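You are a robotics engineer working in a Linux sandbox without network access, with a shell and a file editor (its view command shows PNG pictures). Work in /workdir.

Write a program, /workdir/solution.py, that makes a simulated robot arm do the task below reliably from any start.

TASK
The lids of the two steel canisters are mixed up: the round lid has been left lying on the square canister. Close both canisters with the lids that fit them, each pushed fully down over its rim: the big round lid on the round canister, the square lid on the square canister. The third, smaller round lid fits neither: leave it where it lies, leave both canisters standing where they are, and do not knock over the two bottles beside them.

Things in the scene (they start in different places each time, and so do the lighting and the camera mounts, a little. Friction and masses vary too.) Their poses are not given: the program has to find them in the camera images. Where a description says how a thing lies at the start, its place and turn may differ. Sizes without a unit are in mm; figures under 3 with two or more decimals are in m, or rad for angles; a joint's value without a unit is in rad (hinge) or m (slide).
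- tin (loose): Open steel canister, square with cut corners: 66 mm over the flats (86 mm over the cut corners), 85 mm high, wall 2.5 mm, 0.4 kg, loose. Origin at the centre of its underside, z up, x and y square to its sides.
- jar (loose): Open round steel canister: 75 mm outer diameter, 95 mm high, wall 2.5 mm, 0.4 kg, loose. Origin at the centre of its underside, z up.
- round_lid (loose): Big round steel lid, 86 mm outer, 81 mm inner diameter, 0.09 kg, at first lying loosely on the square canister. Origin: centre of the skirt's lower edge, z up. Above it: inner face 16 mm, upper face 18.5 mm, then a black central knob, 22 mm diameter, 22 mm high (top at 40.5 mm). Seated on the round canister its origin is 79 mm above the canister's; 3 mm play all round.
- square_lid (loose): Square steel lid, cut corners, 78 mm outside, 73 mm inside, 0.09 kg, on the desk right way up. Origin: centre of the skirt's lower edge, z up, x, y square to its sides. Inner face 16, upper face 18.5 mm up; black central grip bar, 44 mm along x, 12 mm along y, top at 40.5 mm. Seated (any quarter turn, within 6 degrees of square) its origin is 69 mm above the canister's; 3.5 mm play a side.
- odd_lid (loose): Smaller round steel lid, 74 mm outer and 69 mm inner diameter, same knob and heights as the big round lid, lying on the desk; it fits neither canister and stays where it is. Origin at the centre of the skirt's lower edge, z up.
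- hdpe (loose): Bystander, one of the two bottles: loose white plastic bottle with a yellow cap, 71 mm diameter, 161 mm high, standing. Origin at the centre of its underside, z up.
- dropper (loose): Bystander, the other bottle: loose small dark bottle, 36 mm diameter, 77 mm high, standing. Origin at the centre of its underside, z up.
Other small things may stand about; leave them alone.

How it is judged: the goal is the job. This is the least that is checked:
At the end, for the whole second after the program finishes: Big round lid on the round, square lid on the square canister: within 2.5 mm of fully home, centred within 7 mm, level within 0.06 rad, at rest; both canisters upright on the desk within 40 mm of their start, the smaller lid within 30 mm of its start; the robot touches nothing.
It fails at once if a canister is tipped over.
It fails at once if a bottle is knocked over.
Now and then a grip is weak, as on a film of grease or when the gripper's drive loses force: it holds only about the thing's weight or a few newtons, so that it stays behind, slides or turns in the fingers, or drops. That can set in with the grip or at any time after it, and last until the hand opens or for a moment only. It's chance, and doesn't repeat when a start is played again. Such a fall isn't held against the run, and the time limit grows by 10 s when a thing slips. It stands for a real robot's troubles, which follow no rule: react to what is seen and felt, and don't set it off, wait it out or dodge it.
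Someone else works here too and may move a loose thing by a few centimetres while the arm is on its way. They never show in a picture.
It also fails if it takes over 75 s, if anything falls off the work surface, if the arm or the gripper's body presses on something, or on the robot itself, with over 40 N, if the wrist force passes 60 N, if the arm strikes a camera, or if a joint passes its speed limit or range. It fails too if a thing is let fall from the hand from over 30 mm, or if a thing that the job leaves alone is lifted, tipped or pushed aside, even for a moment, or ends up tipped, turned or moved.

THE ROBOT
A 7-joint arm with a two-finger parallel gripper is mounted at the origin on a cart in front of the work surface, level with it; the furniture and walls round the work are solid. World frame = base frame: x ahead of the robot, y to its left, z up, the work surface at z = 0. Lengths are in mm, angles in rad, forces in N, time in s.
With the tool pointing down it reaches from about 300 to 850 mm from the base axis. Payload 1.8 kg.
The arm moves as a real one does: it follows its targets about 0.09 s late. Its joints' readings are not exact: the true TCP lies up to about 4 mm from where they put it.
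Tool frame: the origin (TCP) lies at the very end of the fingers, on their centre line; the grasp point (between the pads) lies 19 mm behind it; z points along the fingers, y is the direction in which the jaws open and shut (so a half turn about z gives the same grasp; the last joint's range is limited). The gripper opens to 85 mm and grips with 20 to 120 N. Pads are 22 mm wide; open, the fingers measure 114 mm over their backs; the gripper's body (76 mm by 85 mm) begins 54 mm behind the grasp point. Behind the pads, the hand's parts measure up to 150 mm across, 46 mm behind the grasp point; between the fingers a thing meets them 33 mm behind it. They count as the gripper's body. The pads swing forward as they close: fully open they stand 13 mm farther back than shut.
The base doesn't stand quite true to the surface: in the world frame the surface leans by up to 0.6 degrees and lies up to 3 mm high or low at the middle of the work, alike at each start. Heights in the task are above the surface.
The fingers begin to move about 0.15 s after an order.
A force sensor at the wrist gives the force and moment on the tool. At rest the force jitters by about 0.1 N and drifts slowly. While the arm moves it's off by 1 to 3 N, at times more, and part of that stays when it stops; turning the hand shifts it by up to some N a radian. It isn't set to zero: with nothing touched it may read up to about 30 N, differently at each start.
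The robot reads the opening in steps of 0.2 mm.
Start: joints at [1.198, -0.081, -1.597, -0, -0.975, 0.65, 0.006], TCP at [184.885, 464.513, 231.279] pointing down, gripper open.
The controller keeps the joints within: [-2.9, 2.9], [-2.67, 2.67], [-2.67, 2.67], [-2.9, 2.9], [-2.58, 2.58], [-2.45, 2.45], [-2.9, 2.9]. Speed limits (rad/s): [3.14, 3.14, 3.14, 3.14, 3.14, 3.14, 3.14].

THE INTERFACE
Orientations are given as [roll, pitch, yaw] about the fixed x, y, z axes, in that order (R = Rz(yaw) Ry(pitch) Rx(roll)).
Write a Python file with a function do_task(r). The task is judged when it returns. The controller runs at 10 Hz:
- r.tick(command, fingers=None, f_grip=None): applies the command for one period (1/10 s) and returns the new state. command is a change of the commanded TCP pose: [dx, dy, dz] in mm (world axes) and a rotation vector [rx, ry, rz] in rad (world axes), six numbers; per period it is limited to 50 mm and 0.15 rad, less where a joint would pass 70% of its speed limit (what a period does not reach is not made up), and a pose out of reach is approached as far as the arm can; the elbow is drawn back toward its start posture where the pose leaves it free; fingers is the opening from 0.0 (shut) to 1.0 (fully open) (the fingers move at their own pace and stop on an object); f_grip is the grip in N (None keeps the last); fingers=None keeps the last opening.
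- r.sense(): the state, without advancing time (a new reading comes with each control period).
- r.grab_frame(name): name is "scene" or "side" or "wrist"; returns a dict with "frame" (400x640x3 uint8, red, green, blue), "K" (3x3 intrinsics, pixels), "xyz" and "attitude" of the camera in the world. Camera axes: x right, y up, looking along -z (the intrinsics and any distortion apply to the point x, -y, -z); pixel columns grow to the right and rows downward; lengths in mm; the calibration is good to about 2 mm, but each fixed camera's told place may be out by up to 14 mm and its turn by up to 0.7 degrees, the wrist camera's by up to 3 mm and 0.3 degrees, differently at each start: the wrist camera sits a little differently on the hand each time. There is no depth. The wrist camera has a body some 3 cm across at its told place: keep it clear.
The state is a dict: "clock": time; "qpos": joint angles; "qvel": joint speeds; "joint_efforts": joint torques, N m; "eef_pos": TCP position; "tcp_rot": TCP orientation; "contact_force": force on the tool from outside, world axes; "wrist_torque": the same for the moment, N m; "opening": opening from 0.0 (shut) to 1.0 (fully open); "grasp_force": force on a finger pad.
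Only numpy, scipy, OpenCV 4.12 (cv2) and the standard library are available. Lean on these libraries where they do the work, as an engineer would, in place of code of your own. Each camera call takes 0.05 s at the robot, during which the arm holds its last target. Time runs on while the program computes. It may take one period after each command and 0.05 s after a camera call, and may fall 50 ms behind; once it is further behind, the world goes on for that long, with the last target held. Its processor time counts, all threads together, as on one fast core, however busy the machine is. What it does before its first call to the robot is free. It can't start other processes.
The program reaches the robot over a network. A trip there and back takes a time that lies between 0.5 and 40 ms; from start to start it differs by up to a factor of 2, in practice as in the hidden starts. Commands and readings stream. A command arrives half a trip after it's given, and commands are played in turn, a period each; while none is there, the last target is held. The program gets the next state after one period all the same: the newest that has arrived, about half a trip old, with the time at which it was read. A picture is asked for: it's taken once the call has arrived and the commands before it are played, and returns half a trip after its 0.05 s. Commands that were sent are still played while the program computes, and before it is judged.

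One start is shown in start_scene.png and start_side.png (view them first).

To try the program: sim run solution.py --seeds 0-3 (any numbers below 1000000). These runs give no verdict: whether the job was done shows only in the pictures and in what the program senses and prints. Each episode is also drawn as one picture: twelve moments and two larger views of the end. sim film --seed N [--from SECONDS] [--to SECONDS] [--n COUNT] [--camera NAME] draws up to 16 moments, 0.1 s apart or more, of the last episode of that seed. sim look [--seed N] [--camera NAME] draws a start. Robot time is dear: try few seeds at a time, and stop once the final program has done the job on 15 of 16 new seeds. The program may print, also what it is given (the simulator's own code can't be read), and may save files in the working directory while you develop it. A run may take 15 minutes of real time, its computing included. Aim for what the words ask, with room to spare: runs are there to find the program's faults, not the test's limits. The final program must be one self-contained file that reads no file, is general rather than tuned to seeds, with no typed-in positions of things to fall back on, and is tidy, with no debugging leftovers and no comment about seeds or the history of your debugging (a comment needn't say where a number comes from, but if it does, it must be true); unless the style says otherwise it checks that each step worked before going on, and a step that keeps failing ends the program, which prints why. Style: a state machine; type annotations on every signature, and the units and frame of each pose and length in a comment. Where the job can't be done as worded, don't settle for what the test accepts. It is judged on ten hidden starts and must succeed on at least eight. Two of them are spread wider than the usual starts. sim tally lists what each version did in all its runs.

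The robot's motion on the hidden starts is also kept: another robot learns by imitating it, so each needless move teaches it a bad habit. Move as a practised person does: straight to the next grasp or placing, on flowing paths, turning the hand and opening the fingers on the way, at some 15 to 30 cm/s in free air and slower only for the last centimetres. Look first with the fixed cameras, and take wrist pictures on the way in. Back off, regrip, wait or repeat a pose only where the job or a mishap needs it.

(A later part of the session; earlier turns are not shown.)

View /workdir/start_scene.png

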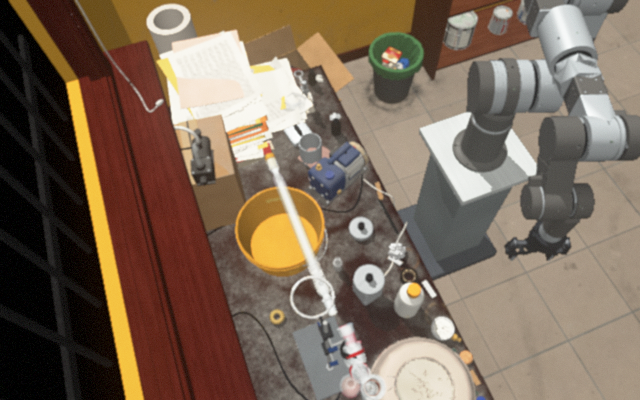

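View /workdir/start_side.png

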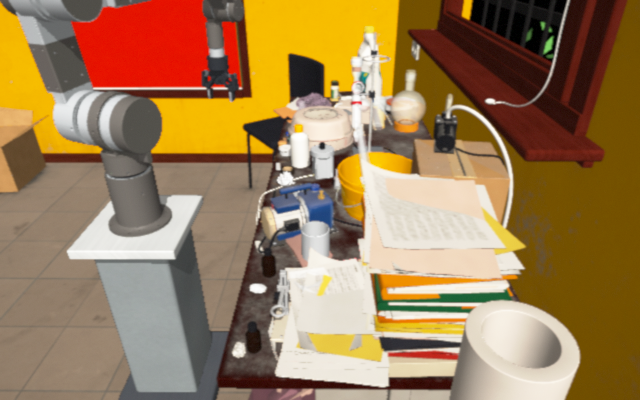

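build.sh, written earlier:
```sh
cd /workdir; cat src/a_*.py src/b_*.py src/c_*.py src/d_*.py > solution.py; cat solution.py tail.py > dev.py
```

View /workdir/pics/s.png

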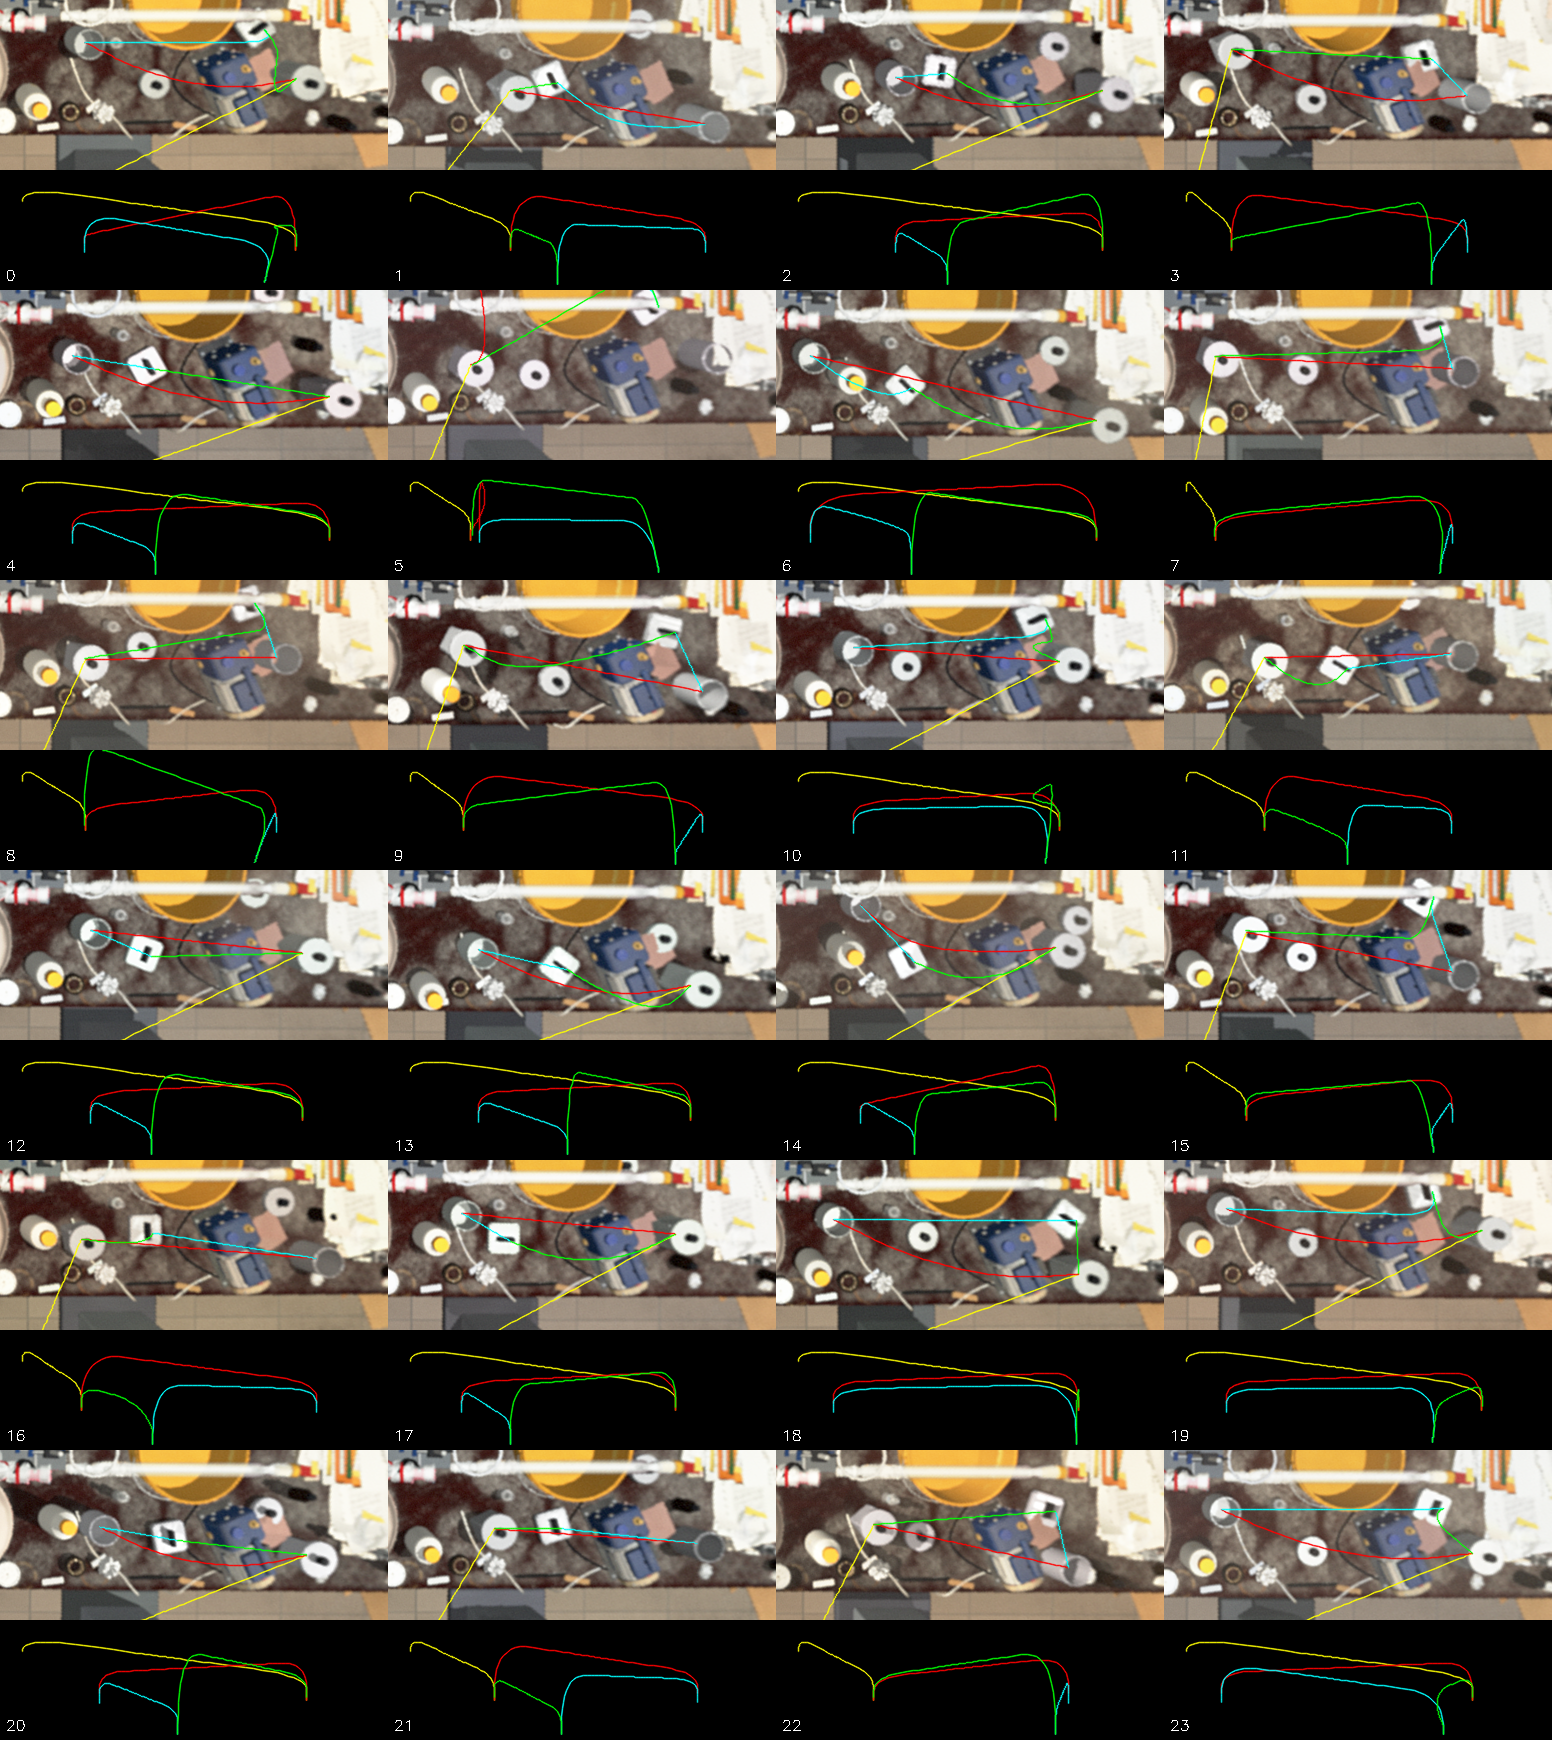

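```bash
cd /workdir; python3 - <<'E'
from ed import *
rep(A,"def distance_to","\n\n\n" if False else "    return nearest",'''def distance_to(blocks: Array, points: Array) -> Array:
    """Signed distance (mm) from world points (..., 3) to the nearest of the blocks, up to FAR."""
    xs, ys, zs = np.ascontiguousarray(points.reshape(-1, 3).T, np.float32)
    nearest = np.full(len(xs), FAR, np.float32)
    for cx, cy, low, high, radius, half_x, half_y, yaw, coat in blocks.astype(np.float32):
        cos, sin = np.cos(yaw), np.sin(yaw)
        reach = radius + coat + FAR + abs(sin) * half_x + abs(cos) * half_y
        near = np.flatnonzero((zs < high + coat + FAR) & (np.abs(ys - cy) < reach))
        x, y, z = xs[near] - cx, ys[near] - cy, zs[near]
        u, v = np.abs(cos * x + sin * y) - half_x, np.abs(cos * y - sin * x) - half_y
        side = (np.sqrt(np.maximum(u, 0) ** 2 + np.maximum(v, 0) ** 2)
                + np.minimum(np.maximum(u, v), 0) - radius)
        over = z - high if low == 0 else np.maximum(z - high, low - z)
        distance = (np.sqrt(np.maximum(side, 0) ** 2 + np.maximum(over, 0) ** 2)
                    + np.minimum(np.maximum(side, over), 0))
        nearest[near] = np.minimum(nearest[near], distance - coat)
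''')
sub(A,[("    return nearest\n","    return nearest.reshape(points.shape[:-1])\n"),("\n\n\ndef distance_to","\nFAR = 68.0      # distances to obstacles beyond this do not matter (mm)\n\n\ndef distance_to")])
rep(C,"class Route:","    def schedule",'''class Route:
    """An arch between two straight pieces, shaped to pass the obstacles, and timed."""

    # The numbers that shape an arch: least, most, first guess and its spread.
    FORM = np.array([
        [0.0, 200.0, 55.0, 45.0],       # rise along the leaving direction (mm)
        [8.0, 200.0, 55.0, 40.0],       # rise along the arriving direction (mm)
        [0.1, 0.45, 0.3, 0.1],          # share of the span taken by the first corner
        [0.1, 0.45, 0.3, 0.1],          # and by the second
        [0.0, 120.0, 15.0, 35.0],       # hump of the middle (mm)
        [0.0, 80.0, 5.0, 30.0],         # bow toward the base (mm)
        [0.0, 110.0, 5.0, 35.0],        # swerve to come in with the camera ahead (mm)
        [0.03, 0.45, 0.08, 0.15],       # share of the length before the hand starts to turn
    ])
    BASIS = BSpline([0, 0, 0, 0.2, 0.5, 0.8, 1, 1, 1], np.eye(6), 2)

    def __init__(self, start: Hand, leave: Straight, goal: Hand, arrive: Straight, heading: Array,
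                 room: Callable[[Array], Array], sight: Callable[[Array], Array] | None = None) -> None:
        """`heading` is the direction (unit, world) in which the arch is entered; zero from rest.

        For Hands, `room` gives their clearance (mm), `sight` the share of the target in view.
        """
        self.start, self.leave, self.goal, self.arrive = start, leave, goal, arrive
        self.heading, self.room, self.sight = heading, room, sight
        least, most, mean, deviation = self.FORM.T
        random = np.random.default_rng(0)
        elite = mean[None]
        for count in (48, 32, 32, 24):      # cross-entropy search
            forms = np.vstack([elite[:1], np.clip(random.normal(mean, deviation, (count, len(mean))), least, most)])
            elite = forms[np.argsort(self.costs(forms))[:5]]
            mean, deviation = (elite.mean(0) + elite[0]) / 2, 0.4 * deviation + 0.5 * elite.std(0)
        arch = self.arches(elite[:1], 60)[0]
        self.hands = np.vstack([np.linspace(start, arch[0], 8)[:-1], arch,
                                np.linspace(arch[-1], goal, 8)[1:]])
        self.schedule(leave.speed, arrive.speed)

    def arches(self, forms: Array, count: int) -> Array:
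        """Hands (forms, count, 6) along the arches; the hand has turned well before the end."""
        rise_out, rise_back, corner_out, corner_back, hump, bow, swerve, wait = forms.T[..., None]
        first = self.start[:3] + self.leave.direction * self.leave.length
        last = self.goal[:3] + self.arrive.direction * self.arrive.length
        inward = -np.r_[(first + last)[:2], 0.0] / np.linalg.norm((first + last)[:2])
        behind = -np.array([np.cos(self.goal[5]), np.sin(self.goal[5]), 0.0])
        a, b = first + rise_out * self.leave.direction, last + rise_back * self.arrive.direction
        middle = hump * UP + bow * inward
        polygons = np.stack(np.broadcast_arrays(
            first, a, a + corner_out * (b - a) + middle + swerve / 2 * behind,
            b - corner_back * (b - a) + middle + swerve * behind, b, last), 1)
        points = self.BASIS(np.linspace(0, 1, count)) @ polygons
        run = np.cumsum(np.linalg.norm(np.diff(points, axis=1, prepend=points[:, :1]), axis=2), 1)
        share = np.clip((run / (run[:, -1:] + 1e-6) - wait) / (0.8 - wait), 0, 1)[..., None]
        return np.concatenate([points, self.start[3:] + share * (self.goal[3:] - self.start[3:])], 2)

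    def costs(self, forms: Array) -> Array:
        """Length (mm) plus charges for bends, for want of room and for want of a view."""
        hands = self.arches(forms, 20)
        steps = np.diff(hands, axis=1)
        lengths = np.linalg.norm(steps[..., :3], axis=2) + 1e-6
        each = np.ones((len(steps), 1, 1))
        headings = np.concatenate([each * self.heading, steps[..., :3] / lengths[..., None],
                                   -each * self.arrive.direction], 1)
        spans = np.pad(lengths, ((0, 0), (1, 1)), constant_values=15.0)
        spans = (spans[:, 1:] + spans[:, :-1]) / 2
        bends = (np.diff(headings, axis=1) ** 2).sum(2) / (spans + 2)
        bends[:, 0] *= self.heading @ self.heading
        lack = np.maximum(MARGIN - self.room(hands), 0)
        cost = np.hypot(lengths, 0.5 * CRUISE_SPEED / TURN_SPEED * steps[..., 5]).sum(1) + 1200 * bends.sum(1)
        cost += (0.02 * lack ** 2 * (1 + (lack / 16) ** 2) * spans).sum(1)
        if self.sight:
            # A picture tells the more, the nearer to the goal's place and turn it is taken.
            far = np.linalg.norm((hands - self.goal) * [1, 1, 1, 0, 0, 130], axis=2)
            cost -= 600 * (np.clip(2.5 * self.sight(hands) - 0.6, 0, 1) * np.exp(-(far / 210) ** 2)).max(1)
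        return cost

''')
sub(D,[("route = self.plan(target, leave, leave.direction)","route = self.plan(target, leave, leave.direction * (leave.length > 0))"),
("Straight(-UP, 0.0, 60.0), leave.direction, self.room)","Straight(-UP, 0.0, 60.0), np.zeros(3), self.room)"),
("hand_spheres(width + JAW_PLAY, self.arm.mount[:3, 3])\n            #","hand_spheres(width + (JAW_PLAY if target.grip else RELEASE_PLAY), self.arm.mount[:3, 3])\n            #"),
("HOVER = 7.0","RELEASE_PLAY = 14.0     # the same on letting go (mm)\nHOVER = 7.0"),
("        arm.jaws = self.width + JAW_PLAY\n        self.in_hand","        arm.jaws = self.width + RELEASE_PLAY\n        self.in_hand")])
sub(B,[('''            score += [0.5 * side_support(side, e.pose) for e in found]
''','''            score += [0.5 * side_support(side, e.pose) - 1.5 * wall_mottle(scene, e.pose) for e in found]
'''),('''def side_support''','''def wall_mottle(view: View, pose: Pose) -> float:
    """How far from a plain grey the picture is where the jar's outer wall would be at this pose."""
    sight = view.camera[:2, 3] - pose[:2, 3]
    facing = JAR.outline.points[JAR.outline.normals @ sight > 0.6 * np.linalg.norm(sight)]
    wall = np.vstack([np.c_[facing, np.full(len(facing), z)] for z in (25.0, 45.0, 65.0)])
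    tones = sample(view.tones, view.project(wall + pose[:3, 3]))
    return float(abs(np.median(tones[:, 1])) + 0.3 * tones[:, 0].std())


def side_support''')])
E
sh build.sh; cat > t6.py <<'E'
from common import *
import solution as m
for i,d in enumerate(load()):
    S,V=m.View(d['scene']),m.View(d['side'])
    E=[m.fit(S,m.JAR,p,m.Estimate(p,m.spread(10,1,.005,.2)),(2.5,1.5)) for p in m.candidates(S,m.JAR,m.WORK_AREA,0,7)]
    P,w,_=m.survey(m.View(d['scene']),V)
    R=[(e.quality,m.side_support(V,e.pose),m.wall_mottle(S,e.pose),e.pose[:2,3]) for e in E if np.linalg.norm(e.pose[:2,3]-w)>45 and min(np.linalg.norm(S.project(e.pose[:3,3]+[0,0,95])-S.project(P[s][:3,3]+[0,0,18])) for s in (m.ROUND_LID,m.SQUARE_LID))>17]
    R.sort(key=lambda r:-(r[0]+.5*r[1]-1.5*r[2]))
    print(i,P[m.JAR][:2,3].round(),' | '.join('%.2f q%.2f s%.2f m%.2f %s'%(r[0]+.5*r[1]-1.5*r[2],*r[:3],r[3].round()) for r in R[:3]))
E
export OPENBLAS_NUM_THREADS=1; python3 t6.py; python3 t5.py
```

View /workdir/pics/s.png

```text
0 [624. 309.] 0.84 q0.64 s0.55 m0.05 [624. 309.] | 0.36 q0.48 s0.42 m0.22 [528. 149.] | 0.21 q0.36 s0.39 m0.23 [750. 295.]
1 [ 420. -273.] 0.93 q0.63 s0.64 m0.02 [ 420. -273.] | 0.28 q0.32 s0.35 m0.14 [724. 291.] | 0.28 q0.24 s0.47 m0.13 [ 445. -209.]
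2 [536. 220.] 0.85 q0.56 s0.61 m0.01 [536. 220.] | 0.27 q0.39 s0.42 m0.22 [ 619. -152.] | -0.11 q0.17 s0.64 m0.41 [555. 251.]
3 [ 491. -238.] 0.76 q0.49 s0.66 m0.04 [ 491. -238.] | 0.35 q0.25 s0.48 m0.10 [443. -48.] | 0.31 q0.35 s0.38 m0.15 [735. 310.]
4 [565. 338.] 0.92 q0.67 s0.65 m0.05 [565. 338.] | 0.27 q0.36 s0.38 m0.19 [741. 270.] | 0.16 q0.26 s0.55 m0.25 [427. 499.]
5 [ 563. -274.] 0.46 q0.22 s0.56 m0.03 [ 563. -274.] | 0.42 q0.49 s0.31 m0.15 [527. 169.] | 0.34 q0.37 s0.37 m0.14 [746. 284.]
6 [566. 434.] 0.98 q0.70 s0.66 m0.04 [566. 434.] | 0.32 q0.35 s0.40 m0.15 [728. 296.] | 0.26 q0.42 s0.26 m0.19 [ 583. -153.]
7 [ 534. -200.] 0.68 q0.49 s0.63 m0.08 [ 534. -200.] | 0.29 q0.34 s0.40 m0.17 [724. 278.] | 0.22 q0.43 s0.42 m0.28 [537. 187.]
8 [ 536. -171.] 0.65 q0.47 s0.57 m0.07 [ 536. -171.] | 0.44 q0.55 s0.30 m0.17 [569. 180.] | 0.26 q0.38 s0.32 m0.19 [743. 302.]
9 [ 451. -267.] 0.80 q0.53 s0.70 m0.05 [ 451. -267.] | 0.40 q0.40 s0.44 m0.15 [730. 280.] | 0.29 q0.26 s0.67 m0.20 [ 470. -203.]
10 [561. 327.] 0.90 q0.63 s0.64 m0.03 [561. 327.] | 0.32 q0.36 s0.38 m0.15 [734. 290.] | 0.24 q0.38 s0.53 m0.27 [522. 209.]
11 [ 545. -199.] 0.56 q0.38 s0.62 m0.08 [ 545. -199.] | 0.24 q0.36 s0.38 m0.21 [756. 281.] | 0.15 q0.22 s0.52 m0.22 [440. 499.]
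12 [580. 293.] 0.88 q0.63 s0.54 m0.01 [580. 293.] | -0.10 q0.25 s0.57 m0.42 [591. 320.] | -0.12 q0.31 s0.58 m0.48 [543. 374.]
13 [530. 294.] 0.87 q0.55 s0.68 m0.02 [530. 294.] | 0.29 q0.37 s0.37 m0.18 [739. 289.] | 0.20 q0.21 s0.58 m0.20 [437. 350.]
14 [641. 308.] 0.53 q0.45 s0.52 m0.12 [641. 308.] | 0.31 q0.42 s0.36 m0.19 [745. 306.] | 0.18 q0.24 s0.32 m0.15 [ 609. -210.]
15 [ 476. -200.] 0.76 q0.51 s0.65 m0.05 [ 476. -200.] | 0.39 q0.42 s0.38 m0.15 [736. 294.] | 0.28 q0.43 s0.28 m0.19 [521. 191.]
16 [ 484. -272.] 0.69 q0.50 s0.62 m0.08 [ 484. -272.] | 0.69 q0.51 s0.61 m0.08 [ 481. -279.] | 0.17 q0.34 s0.44 m0.26 [ 631. -156.]
17 [597. 336.] 0.85 q0.63 s0.52 m0.03 [597. 336.] | 0.38 q0.25 s0.49 m0.08 [452. -49.] | 0.29 q0.34 s0.40 m0.16 [745. 309.]
18 [581. 376.] 0.86 q0.67 s0.51 m0.05 [581. 376.] | 0.47 q0.49 s0.38 m0.14 [545. 166.] | 0.27 q0.32 s0.36 m0.15 [724. 294.]
19 [608. 365.] 0.90 q0.69 s0.58 m0.05 [608. 365.] | 0.36 q0.45 s0.38 m0.19 [531. 186.] | 0.26 q0.36 s0.39 m0.20 [745. 298.]
20 [538. 271.] 0.79 q0.59 s0.47 m0.02 [538. 271.] | 0.29 q0.21 s0.45 m0.10 [ 579. -127.]
21 [ 496. -255.] 0.76 q0.48 s0.61 m0.02 [ 496. -255.] | 0.30 q0.33 s0.35 m0.14 [745. 286.] | 0.14 q0.18 s0.55 m0.21 [443. 345.]
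22 [ 435. -211.] 0.81 q0.59 s0.64 m0.07 [ 435. -211.] | 0.39 q0.43 s0.67 m0.25 [522. 175.] | 0.28 q0.17 s0.64 m0.14 [ 458. -155.]
23 [581. 377.] 0.89 q0.65 s0.62 m0.05 [581. 377.] | 0.37 q0.36 s0.64 m0.20 [589. 398.] | 0.32 q0.38 s0.39 m0.17 [485. 165.]
24 [569. 414.] 1.00 q0.68 s0.71 m0.02 [569. 414.] | 0.33 q0.30 s0.49 m0.14 [739. 286.] | 0.11 q0.14 s0.53 m0.19 [441. 346.]
25 [ 422. -229.] 0.71 q0.56 s0.53 m0.08 [ 422. -229.] | 0.26 q0.33 s0.36 m0.17 [725. 284.] | 0.12 q0.44 s0.27 m0.30 [ 546. -190.]
26 [501. 427.] 1.02 q0.73 s0.62 m0.01 [501. 427.] | 0.01 q0.20 s0.45 m0.28 [612. -84.] | -0.16 q0.29 s0.60 m0.50 [518. 447.]
27 [ 470. -233.] 0.79 q0.52 s0.67 m0.04 [ 470. -233.] | 0.38 q0.44 s0.37 m0.16 [526. 155.] | 0.31 q0.32 s0.36 m0.13 [739. 297.]
28 [ 503. -246.] 0.60 q0.37 s0.53 m0.03 [ 503. -246.] | 0.38 q0.24 s0.50 m0.07 [432. -53.] | 0.34 q0.21 s0.46 m0.07 [561. -98.]
29 [ 425. -301.] 0.97 q0.59 s0.78 m0.01 [ 425. -301.] | 0.41 q0.54 s0.30 m0.18 [539. 148.] | 0.21 q0.35 s0.35 m0.21 [754. 279.]
30 [544. 252.] 0.81 q0.64 s0.59 m0.08 [544. 252.] | 0.51 q0.41 s0.54 m0.12 [526. 168.] | 0.30 q0.42 s0.61 m0.28 [555. 279.]
31 [ 530. -197.] 0.69 q0.47 s0.58 m0.05 [ 530. -197.] | 0.34 q0.34 s0.37 m0.12 [744. 289.] | -0.21 q0.32 s0.45 m0.50 [ 653. -112.]
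32 [569. 392.] 0.93 q0.65 s0.61 m0.02 [569. 392.] | 0.30 q0.30 s0.37 m0.13 [727. 282.] | 0.20 q0.23 s0.57 m0.21 [420. 502.]
33 [578. 310.] 0.81 q0.63 s0.42 m0.02 [578. 310.] | 0.38 q0.36 s0.32 m0.09 [ 579. -246.] | 0.23 q0.28 s0.42 m0.17 [590. 334.]
34 [625. 281.] 0.68 q0.54 s0.46 m0.06 [625. 281.] | 0.23 q0.51 s0.33 m0.30 [ 541. -219.] | 0.08 q0.31 s0.36 m0.27 [428. 494.]
35 [ 549. -268.] 0.60 q0.47 s0.48 m0.07 [ 549. -268.] | 0.54 q0.42 s0.46 m0.07 [ 551. -258.] | 0.21 q0.28 s0.51 m0.22 [425. 501.]
36 [ 460. -269.] 0.77 q0.50 s0.59 m0.02 [ 460. -269.] | 0.76 q0.50 s0.59 m0.02 [ 464. -262.] | 0.28 q0.35 s0.41 m0.18 [735. 303.]
37 [545. 278.] 0.80 q0.50 s0.69 m0.03 [545. 278.] | 0.32 q0.34 s0.36 m0.14 [746. 287.] | 0.24 q0.17 s0.66 m0.18 [559. 307.]
38 [ 451. -320.] 0.72 q0.47 s0.57 m0.02 [ 451. -320.] | 0.31 q0.35 s0.39 m0.16 [726. 264.] | 0.28 q0.37 s0.39 m0.19 [733. 273.]
39 [606. 373.] 0.88 q0.61 s0.61 m0.03 [606. 373.] | 0.33 q0.42 s0.61 m0.26 [615. 393.] | 0.32 q0.40 s0.38 m0.18 [501. 155.]
 0 | y 0.0 l 0.0 w21  r 25 c 25 T3.6 z283 n3 d 23 | y 0.0 l 0.0 w21  r 12 c 13 T2.9 z210 n3 d 32 | y 0.7 l-0.4 w44  r  9 c  8 T2.8 z208 n3 d 19 | y-0.6 l-0.4 w44  r 25 c 11 T1.9 z171 n0 d999 11.2 51ms
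 1 | y 0.0 l 0.0 w21  r 25 c 25 T2.4 z273 n3 d 15 | y-1.0 l 0.0 w21  r 25 c 20 T2.7 z202 n3 d 35 | y 0.4 l 0.0 w12  r 19 c 14 T2.5 z195 n3 d 15 | y 0.4 l 0.0 w12  r 25 c 20 T1.5 z156 n3 d 32 9.1 47ms
 2 | y-0.0 l 0.0 w21  r 14 c 25 T3.8 z283 n3 d 24 | y 0.8 l 0.0 w21  r 25 c 14 T2.8 z201 n3 d 36 | y-0.2 l 0.0 w12  r 13 c 11 T1.7 z155 n3 d  6 | y-1.5 l 0.0 w12  r  9 c 10 T2.7 z231 n2 d 37 11.1 49ms
 3 | y 1.2 l 0.0 w22  r 11 c 25 T2.5 z268 n3 d 12 | y-0.4 l 0.0 w22  r 25 c 19 T3.1 z208 n3 d 54 | y-1.3 l 0.0 w44  r 19 c 20 T1.6 z156 n3 d 10 | y 1.6 l 0.0 w44  r -2 c  2 T3.6 z234 n2 d 33 10.7 49ms
 4 | y-0.0 l 0.0 w21  r 25 c 25 T3.8 z283 n3 d 20 | y 0.8 l 0.0 w21  r 25 c 19 T3.3 z220 n3 d 34 | y 0.5 l 0.0 w12  r 25 c 12 T1.8 z158 n2 d  6 | y-0.3 l 0.0 w12  r 25 c 20 T2.8 z210 n3 d 62 11.6 48ms
 5 | y 0.0 l 0.0 w21  r 25 c 25 T2.3 z274 n3 d 19 | y-1.3 l 0.0 w21  r 25 c 24 T3.1 z206 n2 d 32 | y 0.3 l 0.5 w12s r  6 c  9 T2.9 z316 n3 d 26 | y 1.4 l 0.5 w12  r 25 c 12 T3.4 z271 n2 d 16 11.7 48ms
 6 | y 0.0 l 0.0 w21  r 25 c 25 T3.7 z283 n3 d 15 | y 1.3 l 0.0 w21  r 16 c  1 T3.6 z219 n2 d 24 | y 0.8 l 0.0 w12  r 25 c 14 T2.1 z187 n2 d  7 | y-0.6 l 0.0 w12  r 25 c 25 T2.8 z176 n3 d 37 12.2 60ms
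 7 | y 1.2 l 0.0 w22  r 25 c 25 T2.3 z268 n3 d 15 | y-0.4 l 0.0 w22  r 25 c 22 T3.1 z223 n3 d 55 | y 0.4 l-0.3 w44  r  4 c  9 T1.5 z141 n3 d 20 | y 1.1 l-0.3 w44  r 25 c-12 T3.7 z272 n3 d 54 10.6 85ms
 8 | y 0.0 l 0.0 w21  r 25 c 25 T2.3 z273 n3 d 15 | y-0.8 l 0.0 w21  r 25 c 22 T2.7 z216 n3 d 33 | y 0.6 l-0.5 w12s r  4 c 11 T2.0 z146 n3 d 32 | y 0.9 l-0.5 w12  r 25 c  2 T3.1 z243 n3 d 72 10.2 82ms
 9 | y-0.0 l 0.0 w21  r 25 c 25 T2.4 z273 n3 d 13 | y-1.1 l 0.0 w21  r 25 c 21 T3.1 z205 n3 d 39 | y-1.8 l 0.0 w12  r 12 c 12 T1.7 z148 n3 d 10 | y-0.1 l 0.0 w12  r 25 c 15 T3.3 z218 n2 d 67 10.5 81ms
10 | y 0.0 l 0.0 w21  r 25 c 25 T3.5 z281 n3 d 21 | y 0.8 l 0.0 w21  r 25 c 20 T2.8 z205 n3 d 26 | y 0.4 l-0.3 w44  r  7 c 15 T2.9 z189 n3 d 15 | y-1.9 l-0.3 w44  r 25 c -2 T3.0 z215 n0 d999 12.2 51ms
11 | y-0.0 l 0.0 w21  r 25 c 25 T2.4 z274 n3 d 13 | y-0.8 l 0.0 w21  r 21 c 20 T2.6 z203 n3 d 37 | y-0.5 l 0.0 w44  r 19 c 21 T2.1 z193 n3 d  2 | y 0.0 l 0.0 w44  r 25 c 18 T1.7 z154 n3 d 31 8.9 50ms
12 | y 0.0 l 0.0 w21  r 25 c 25 T3.7 z283 n3 d 16 | y 0.8 l 0.0 w21  r 25 c 20 T2.9 z200 n3 d 31 | y-0.4 l 0.0 w12  r 22 c 11 T1.9 z155 n3 d  8 | y-0.2 l 0.0 w12  r 25 c 19 T2.6 z204 n3 d 49 11.0 49ms
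13 | y 0.0 l 0.0 w21  r 25 c 25 T3.6 z283 n3 d 15 | y 0.8 l 0.0 w21  r 25 c 20 T2.9 z207 n3 d 33 | y 0.9 l 0.0 w12  r 25 c 12 T1.8 z158 n1 d 11 | y 0.1 l 0.0 w12  r 25 c 25 T2.4 z208 n3 d 56 10.7 49ms
14 | y-0.0 l 0.0 w21  r 25 c 25 T3.5 z281 n3 d 20 | y 0.0 l 0.0 w21  r 12 c  8 T2.9 z204 n3 d 38 | y 0.5 l 0.0 w12  r 25 c 11 T1.7 z150 n1 d  7 | y-0.4 l 0.0 w12  r 25 c 21 T2.5 z209 n3 d 40 10.7 48ms
15 | y 0.0 l 0.0 w21  r 25 c 25 T2.4 z276 n3 d 20 | y-1.1 l 0.0 w21  r 25 c 21 T2.9 z226 n3 d 34 | y-0.3 l-0.5 w12s r  4 c 13 T1.7 z154 n3 d 28 | y 0.3 l-0.5 w12  r 25 c  2 T3.1 z225 n2 d 86 10.1 50ms
16 | y 0.0 l 0.0 w21  r 25 c 25 T2.3 z273 n3 d 14 | y-0.8 l 0.0 w21  r 25 c 17 T3.1 z203 n3 d 33 | y 0.0 l 0.0 w12  r 14 c 13 T2.5 z190 n3 d 18 | y 1.4 l 0.0 w12  r 25 c 18 T2.0 z152 n3 d 37 9.8 48ms
17 | y-0.0 l 0.0 w21  r 25 c 25 T3.6 z283 n3 d 18 | y 1.0 l 0.0 w21  r 19 c 17 T2.9 z213 n2 d 38 | y 1.5 l 0.0 w12  r 19 c 11 T1.5 z152 n2 d  7 | y-0.7 l 0.0 w12  r 19 c 16 T3.0 z200 n3 d 51 11.0 49ms
18 | y-0.0 l 0.0 w21  r 25 c 25 T3.6 z283 n3 d 15 | y 0.8 l 0.0 w21  r 25 c 25 T3.2 z219 n3 d 24 | y 0.9 l 0.0 w12  r 22 c 14 T3.2 z207 n2 d 12 | y 2.0 l 0.0 w12  r 25 c 23 T1.7 z155 n3 d 33 11.8 49ms
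19 | y 0.4 l 0.0 w22  r 19 c 22 T3.8 z284 n3 d 23 | y 0.9 l 0.0 w22  r 13 c 16 T3.2 z206 n3 d 31 | y 0.3 l-0.4 w12  r  8 c 11 T2.9 z174 n3 d 23 | y-0.9 l-0.4 w12  r 23 c 16 T1.9 z153 n2 d 56 11.9 85ms
20 | y-0.0 l 0.0 w21  r 25 c 25 T3.6 z283 n3 d 23 | y 0.8 l 0.0 w21  r 25 c 20 T2.8 z200 n3 d 26 | y 0.2 l 0.0 w12  r 19 c 12 T1.7 z159 n2 d 12 | y-1.5 l 0.0 w12  r 25 c 18 T2.5 z212 n2 d 33 10.7 52ms
21 | y-0.0 l 0.0 w21  r 25 c 25 T2.4 z276 n3 d 15 | y-0.8 l 0.0 w21  r 25 c 20 T2.8 z209 n3 d 34 | y 0.3 l 0.0 w12  r 16 c 13 T2.3 z188 n3 d  8 | y 0.2 l 0.0 w12  r 25 c 24 T1.6 z150 n3 d 29 9.1 64ms
22 | y-0.0 l 0.0 w21  r 25 c 25 T2.4 z276 n3 d 15 | y-1.0 l 0.0 w21  r 25 c 21 T2.8 z214 n3 d 43 | y-0.3 l 0.0 w12  r 24 c 12 T1.5 z153 n3 d 15 | y 1.1 l 0.0 w12  r 25 c 19 T2.9 z225 n3 d 39 9.6 49ms
23 | y-0.0 l 0.0 w21  r 25 c 25 T3.7 z283 n3 d 26 | y 0.8 l 0.0 w21  r 25 c 25 T3.2 z219 n3 d 29 | y-0.4 l 0.0 w12  r 23 c 13 T3.0 z183 n3 d  6 | y-2.1 l 0.0 w12  r 25 c 16 T2.6 z185 n3 d 43 12.5 47ms
24 | y-0.0 l 0.0 w21  r 23 c 24 T3.7 z283 n3 d 19 | y 0.8 l 0.0 w21  r 21 c 19 T3.3 z220 n3 d 35 | y 0.0 l 0.0 w12  r 25 c 12 T2.1 z168 n3 d 12 | y-0.6 l 0.0 w12  r 23 c 18 T2.5 z199 n3 d 45 11.6 47ms
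25 | y 0.0 l 0.0 w21  r 25 c 25 T2.3 z274 n3 d 20 | y-1.0 l 0.0 w21  r 25 c 22 T3.0 z223 n3 d 39 | y-0.6 l 0.0 w12  r 25 c 14 T2.2 z176 n3 d 12 | y 0.6 l 0.0 w12  r 25 c 25 T2.0 z157 n3 d 42 9.6 48ms
26 | y 0.4 l 0.0 w22  r 17 c 18 T3.8 z283 n3 d 27 | y 1.2 l 0.0 w22  r 25 c  9 T3.4 z223 n3 d 27 | y 0.4 l-0.2 w12  r 15 c 12 T2.1 z186 n3 d 17 | y-0.0 l-0.2 w12  r 20 c 10 T2.7 z199 n3 d 71 12.0 49ms
27 | y 0.0 l 0.0 w21  r 25 c 25 T2.4 z276 n3 d 20 | y-1.1 l 0.0 w21  r 25 c 18 T2.9 z207 n3 d 37 | y-2.6 l 0.5 w12  r 13 c 14 T2.3 z160 n3 d 31 | y-1.6 l 0.5 w12  r 25 c 18 T3.2 z256 n2 d  3 10.9 51ms
28 | y 0.0 l 0.0 w21  r 25 c 25 T2.3 z277 n3 d 16 | y-0.8 l 0.0 w21  r 25 c 22 T2.9 z220 n3 d 35 | y 0.9 l 0.0 w12  r 19 c 14 T2.7 z185 n3 d 11 | y 1.1 l 0.0 w12  r 25 c 21 T1.6 z153 n3 d 32 9.4 46ms
29 | y 1.2 l 0.0 w22  r 25 c 25 T2.4 z270 n3 d 16 | y-0.4 l 0.0 w22  r 25 c 25 T3.4 z210 n3 d 29 | y 0.1 l 0.0 w44  r 18 c 22 T1.5 z150 n3 d  9 | y 1.0 l 0.0 w44  r 25 c 20 T3.2 z208 n2 d 46 10.5 47ms
30 | y-0.0 l 0.0 w21  r 25 c 25 T3.6 z283 n3 d 19 | y 0.8 l 0.0 w21  r 25 c 24 T2.6 z218 n3 d 26 | y-0.0 l-0.5 w12s r  4 c 13 T2.6 z173 n3 d 29 | y-2.1 l-0.5 w12  r 25 c 12 T2.5 z154 n3 d 58 11.3 49ms
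31 | y 0.0 l 0.0 w21  r 25 c 25 T2.3 z274 n3 d 21 | y-0.8 l 0.0 w21  r 25 c 20 T2.6 z203 n3 d 34 | y 0.2 l 0.0 w12  r 16 c 13 T2.2 z179 n3 d 20 | y 0.6 l 0.0 w12  r 25 c 20 T1.5 z153 n3 d 30 8.7 48ms
32 | y 0.0 l 0.0 w21  r 25 c 25 T3.7 z283 n3 d 24 | y 0.8 l 0.0 w21  r 25 c 25 T3.3 z220 n3 d 34 | y 1.3 l 0.0 w12  r 25 c 12 T2.1 z170 n1 d  8 | y 0.2 l 0.0 w12  r 25 c 20 T2.6 z200 n3 d 58 11.7 49ms
33 | y 0.0 l 0.0 w21  r 25 c 25 T3.5 z281 n3 d 23 | y 0.8 l 0.0 w21  r 25 c 23 T2.8 z208 n3 d 31 | y 0.6 l 0.0 w12  r 25 c 11 T1.7 z154 n1 d 11 | y-0.4 l 0.0 w12  r 25 c 18 T2.5 z210 n3 d 54 10.6 45ms
34 | y 0.0 l 0.0 w21  r 25 c 25 T3.7 z283 n3 d 16 | y 0.3 l 0.0 w21  r 21 c 17 T3.1 z205 n3 d 41 | y 1.0 l 0.0 w12  r 16 c 12 T2.0 z167 n1 d 19 | y-0.7 l 0.0 w12  r 25 c 20 T2.6 z200 n3 d 44 11.4 48ms
35 | y 0.0 l 0.0 w21  r 25 c 25 T2.3 z277 n3 d 16 | y-1.0 l 0.0 w21  r 25 c 23 T3.1 z209 n3 d 26 | y-0.6 l 0.0 w12  r 25 c 13 T2.4 z189 n2 d 12 | y 0.5 l 0.0 w12  r 23 c 24 T1.9 z156 n3 d 28 9.8 46ms
36 | y 1.2 l 0.0 w22  r 25 c 25 T2.3 z268 n3 d 17 | y-0.4 l 0.0 w22  r 25 c 22 T3.5 z224 n3 d 56 | y-0.0 l 0.0 w12  r 25 c 12 T2.5 z183 n3 d 17 | y 0.8 l 0.0 w12  r 25 c 17 T2.4 z219 n3 d 32 10.7 51ms
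37 | y-0.0 l 0.0 w21  r 24 c 25 T3.8 z283 n3 d 15 | y 0.8 l 0.0 w21  r 25 c 21 T2.9 z204 n3 d 38 | y-0.2 l 0.0 w12  r 25 c 12 T1.8 z155 n2 d  9 | y-0.2 l 0.0 w12  r 25 c 19 T2.5 z204 n3 d 53 10.9 47ms
38 | y-0.0 l 0.0 w21  r 25 c 25 T2.2 z278 n3 d 23 | y-1.0 l 0.0 w21  r 25 c 23 T3.5 z206 n3 d 32 | y-0.5 l 0.0 w44  r 23 c 19 T2.6 z196 n3 d 10 | y-0.1 l 0.0 w44  r 25 c 25 T2.1 z153 n3 d 37 10.3 49ms
39 | y 0.0 l 0.0 w21  r 25 c 25 T3.6 z283 n3 d 18 | y 1.1 l 0.0 w21  r 12 c 22 T3.2 z216 n2 d 34 | y-0.8 l-0.3 w12  r 16 c 13 T2.9 z169 n3 d 22 | y-1.0 l-0.3 w12  r 25 c 19 T1.6 z161 n2 d 61 11.3 47ms
10.734430710653406
```

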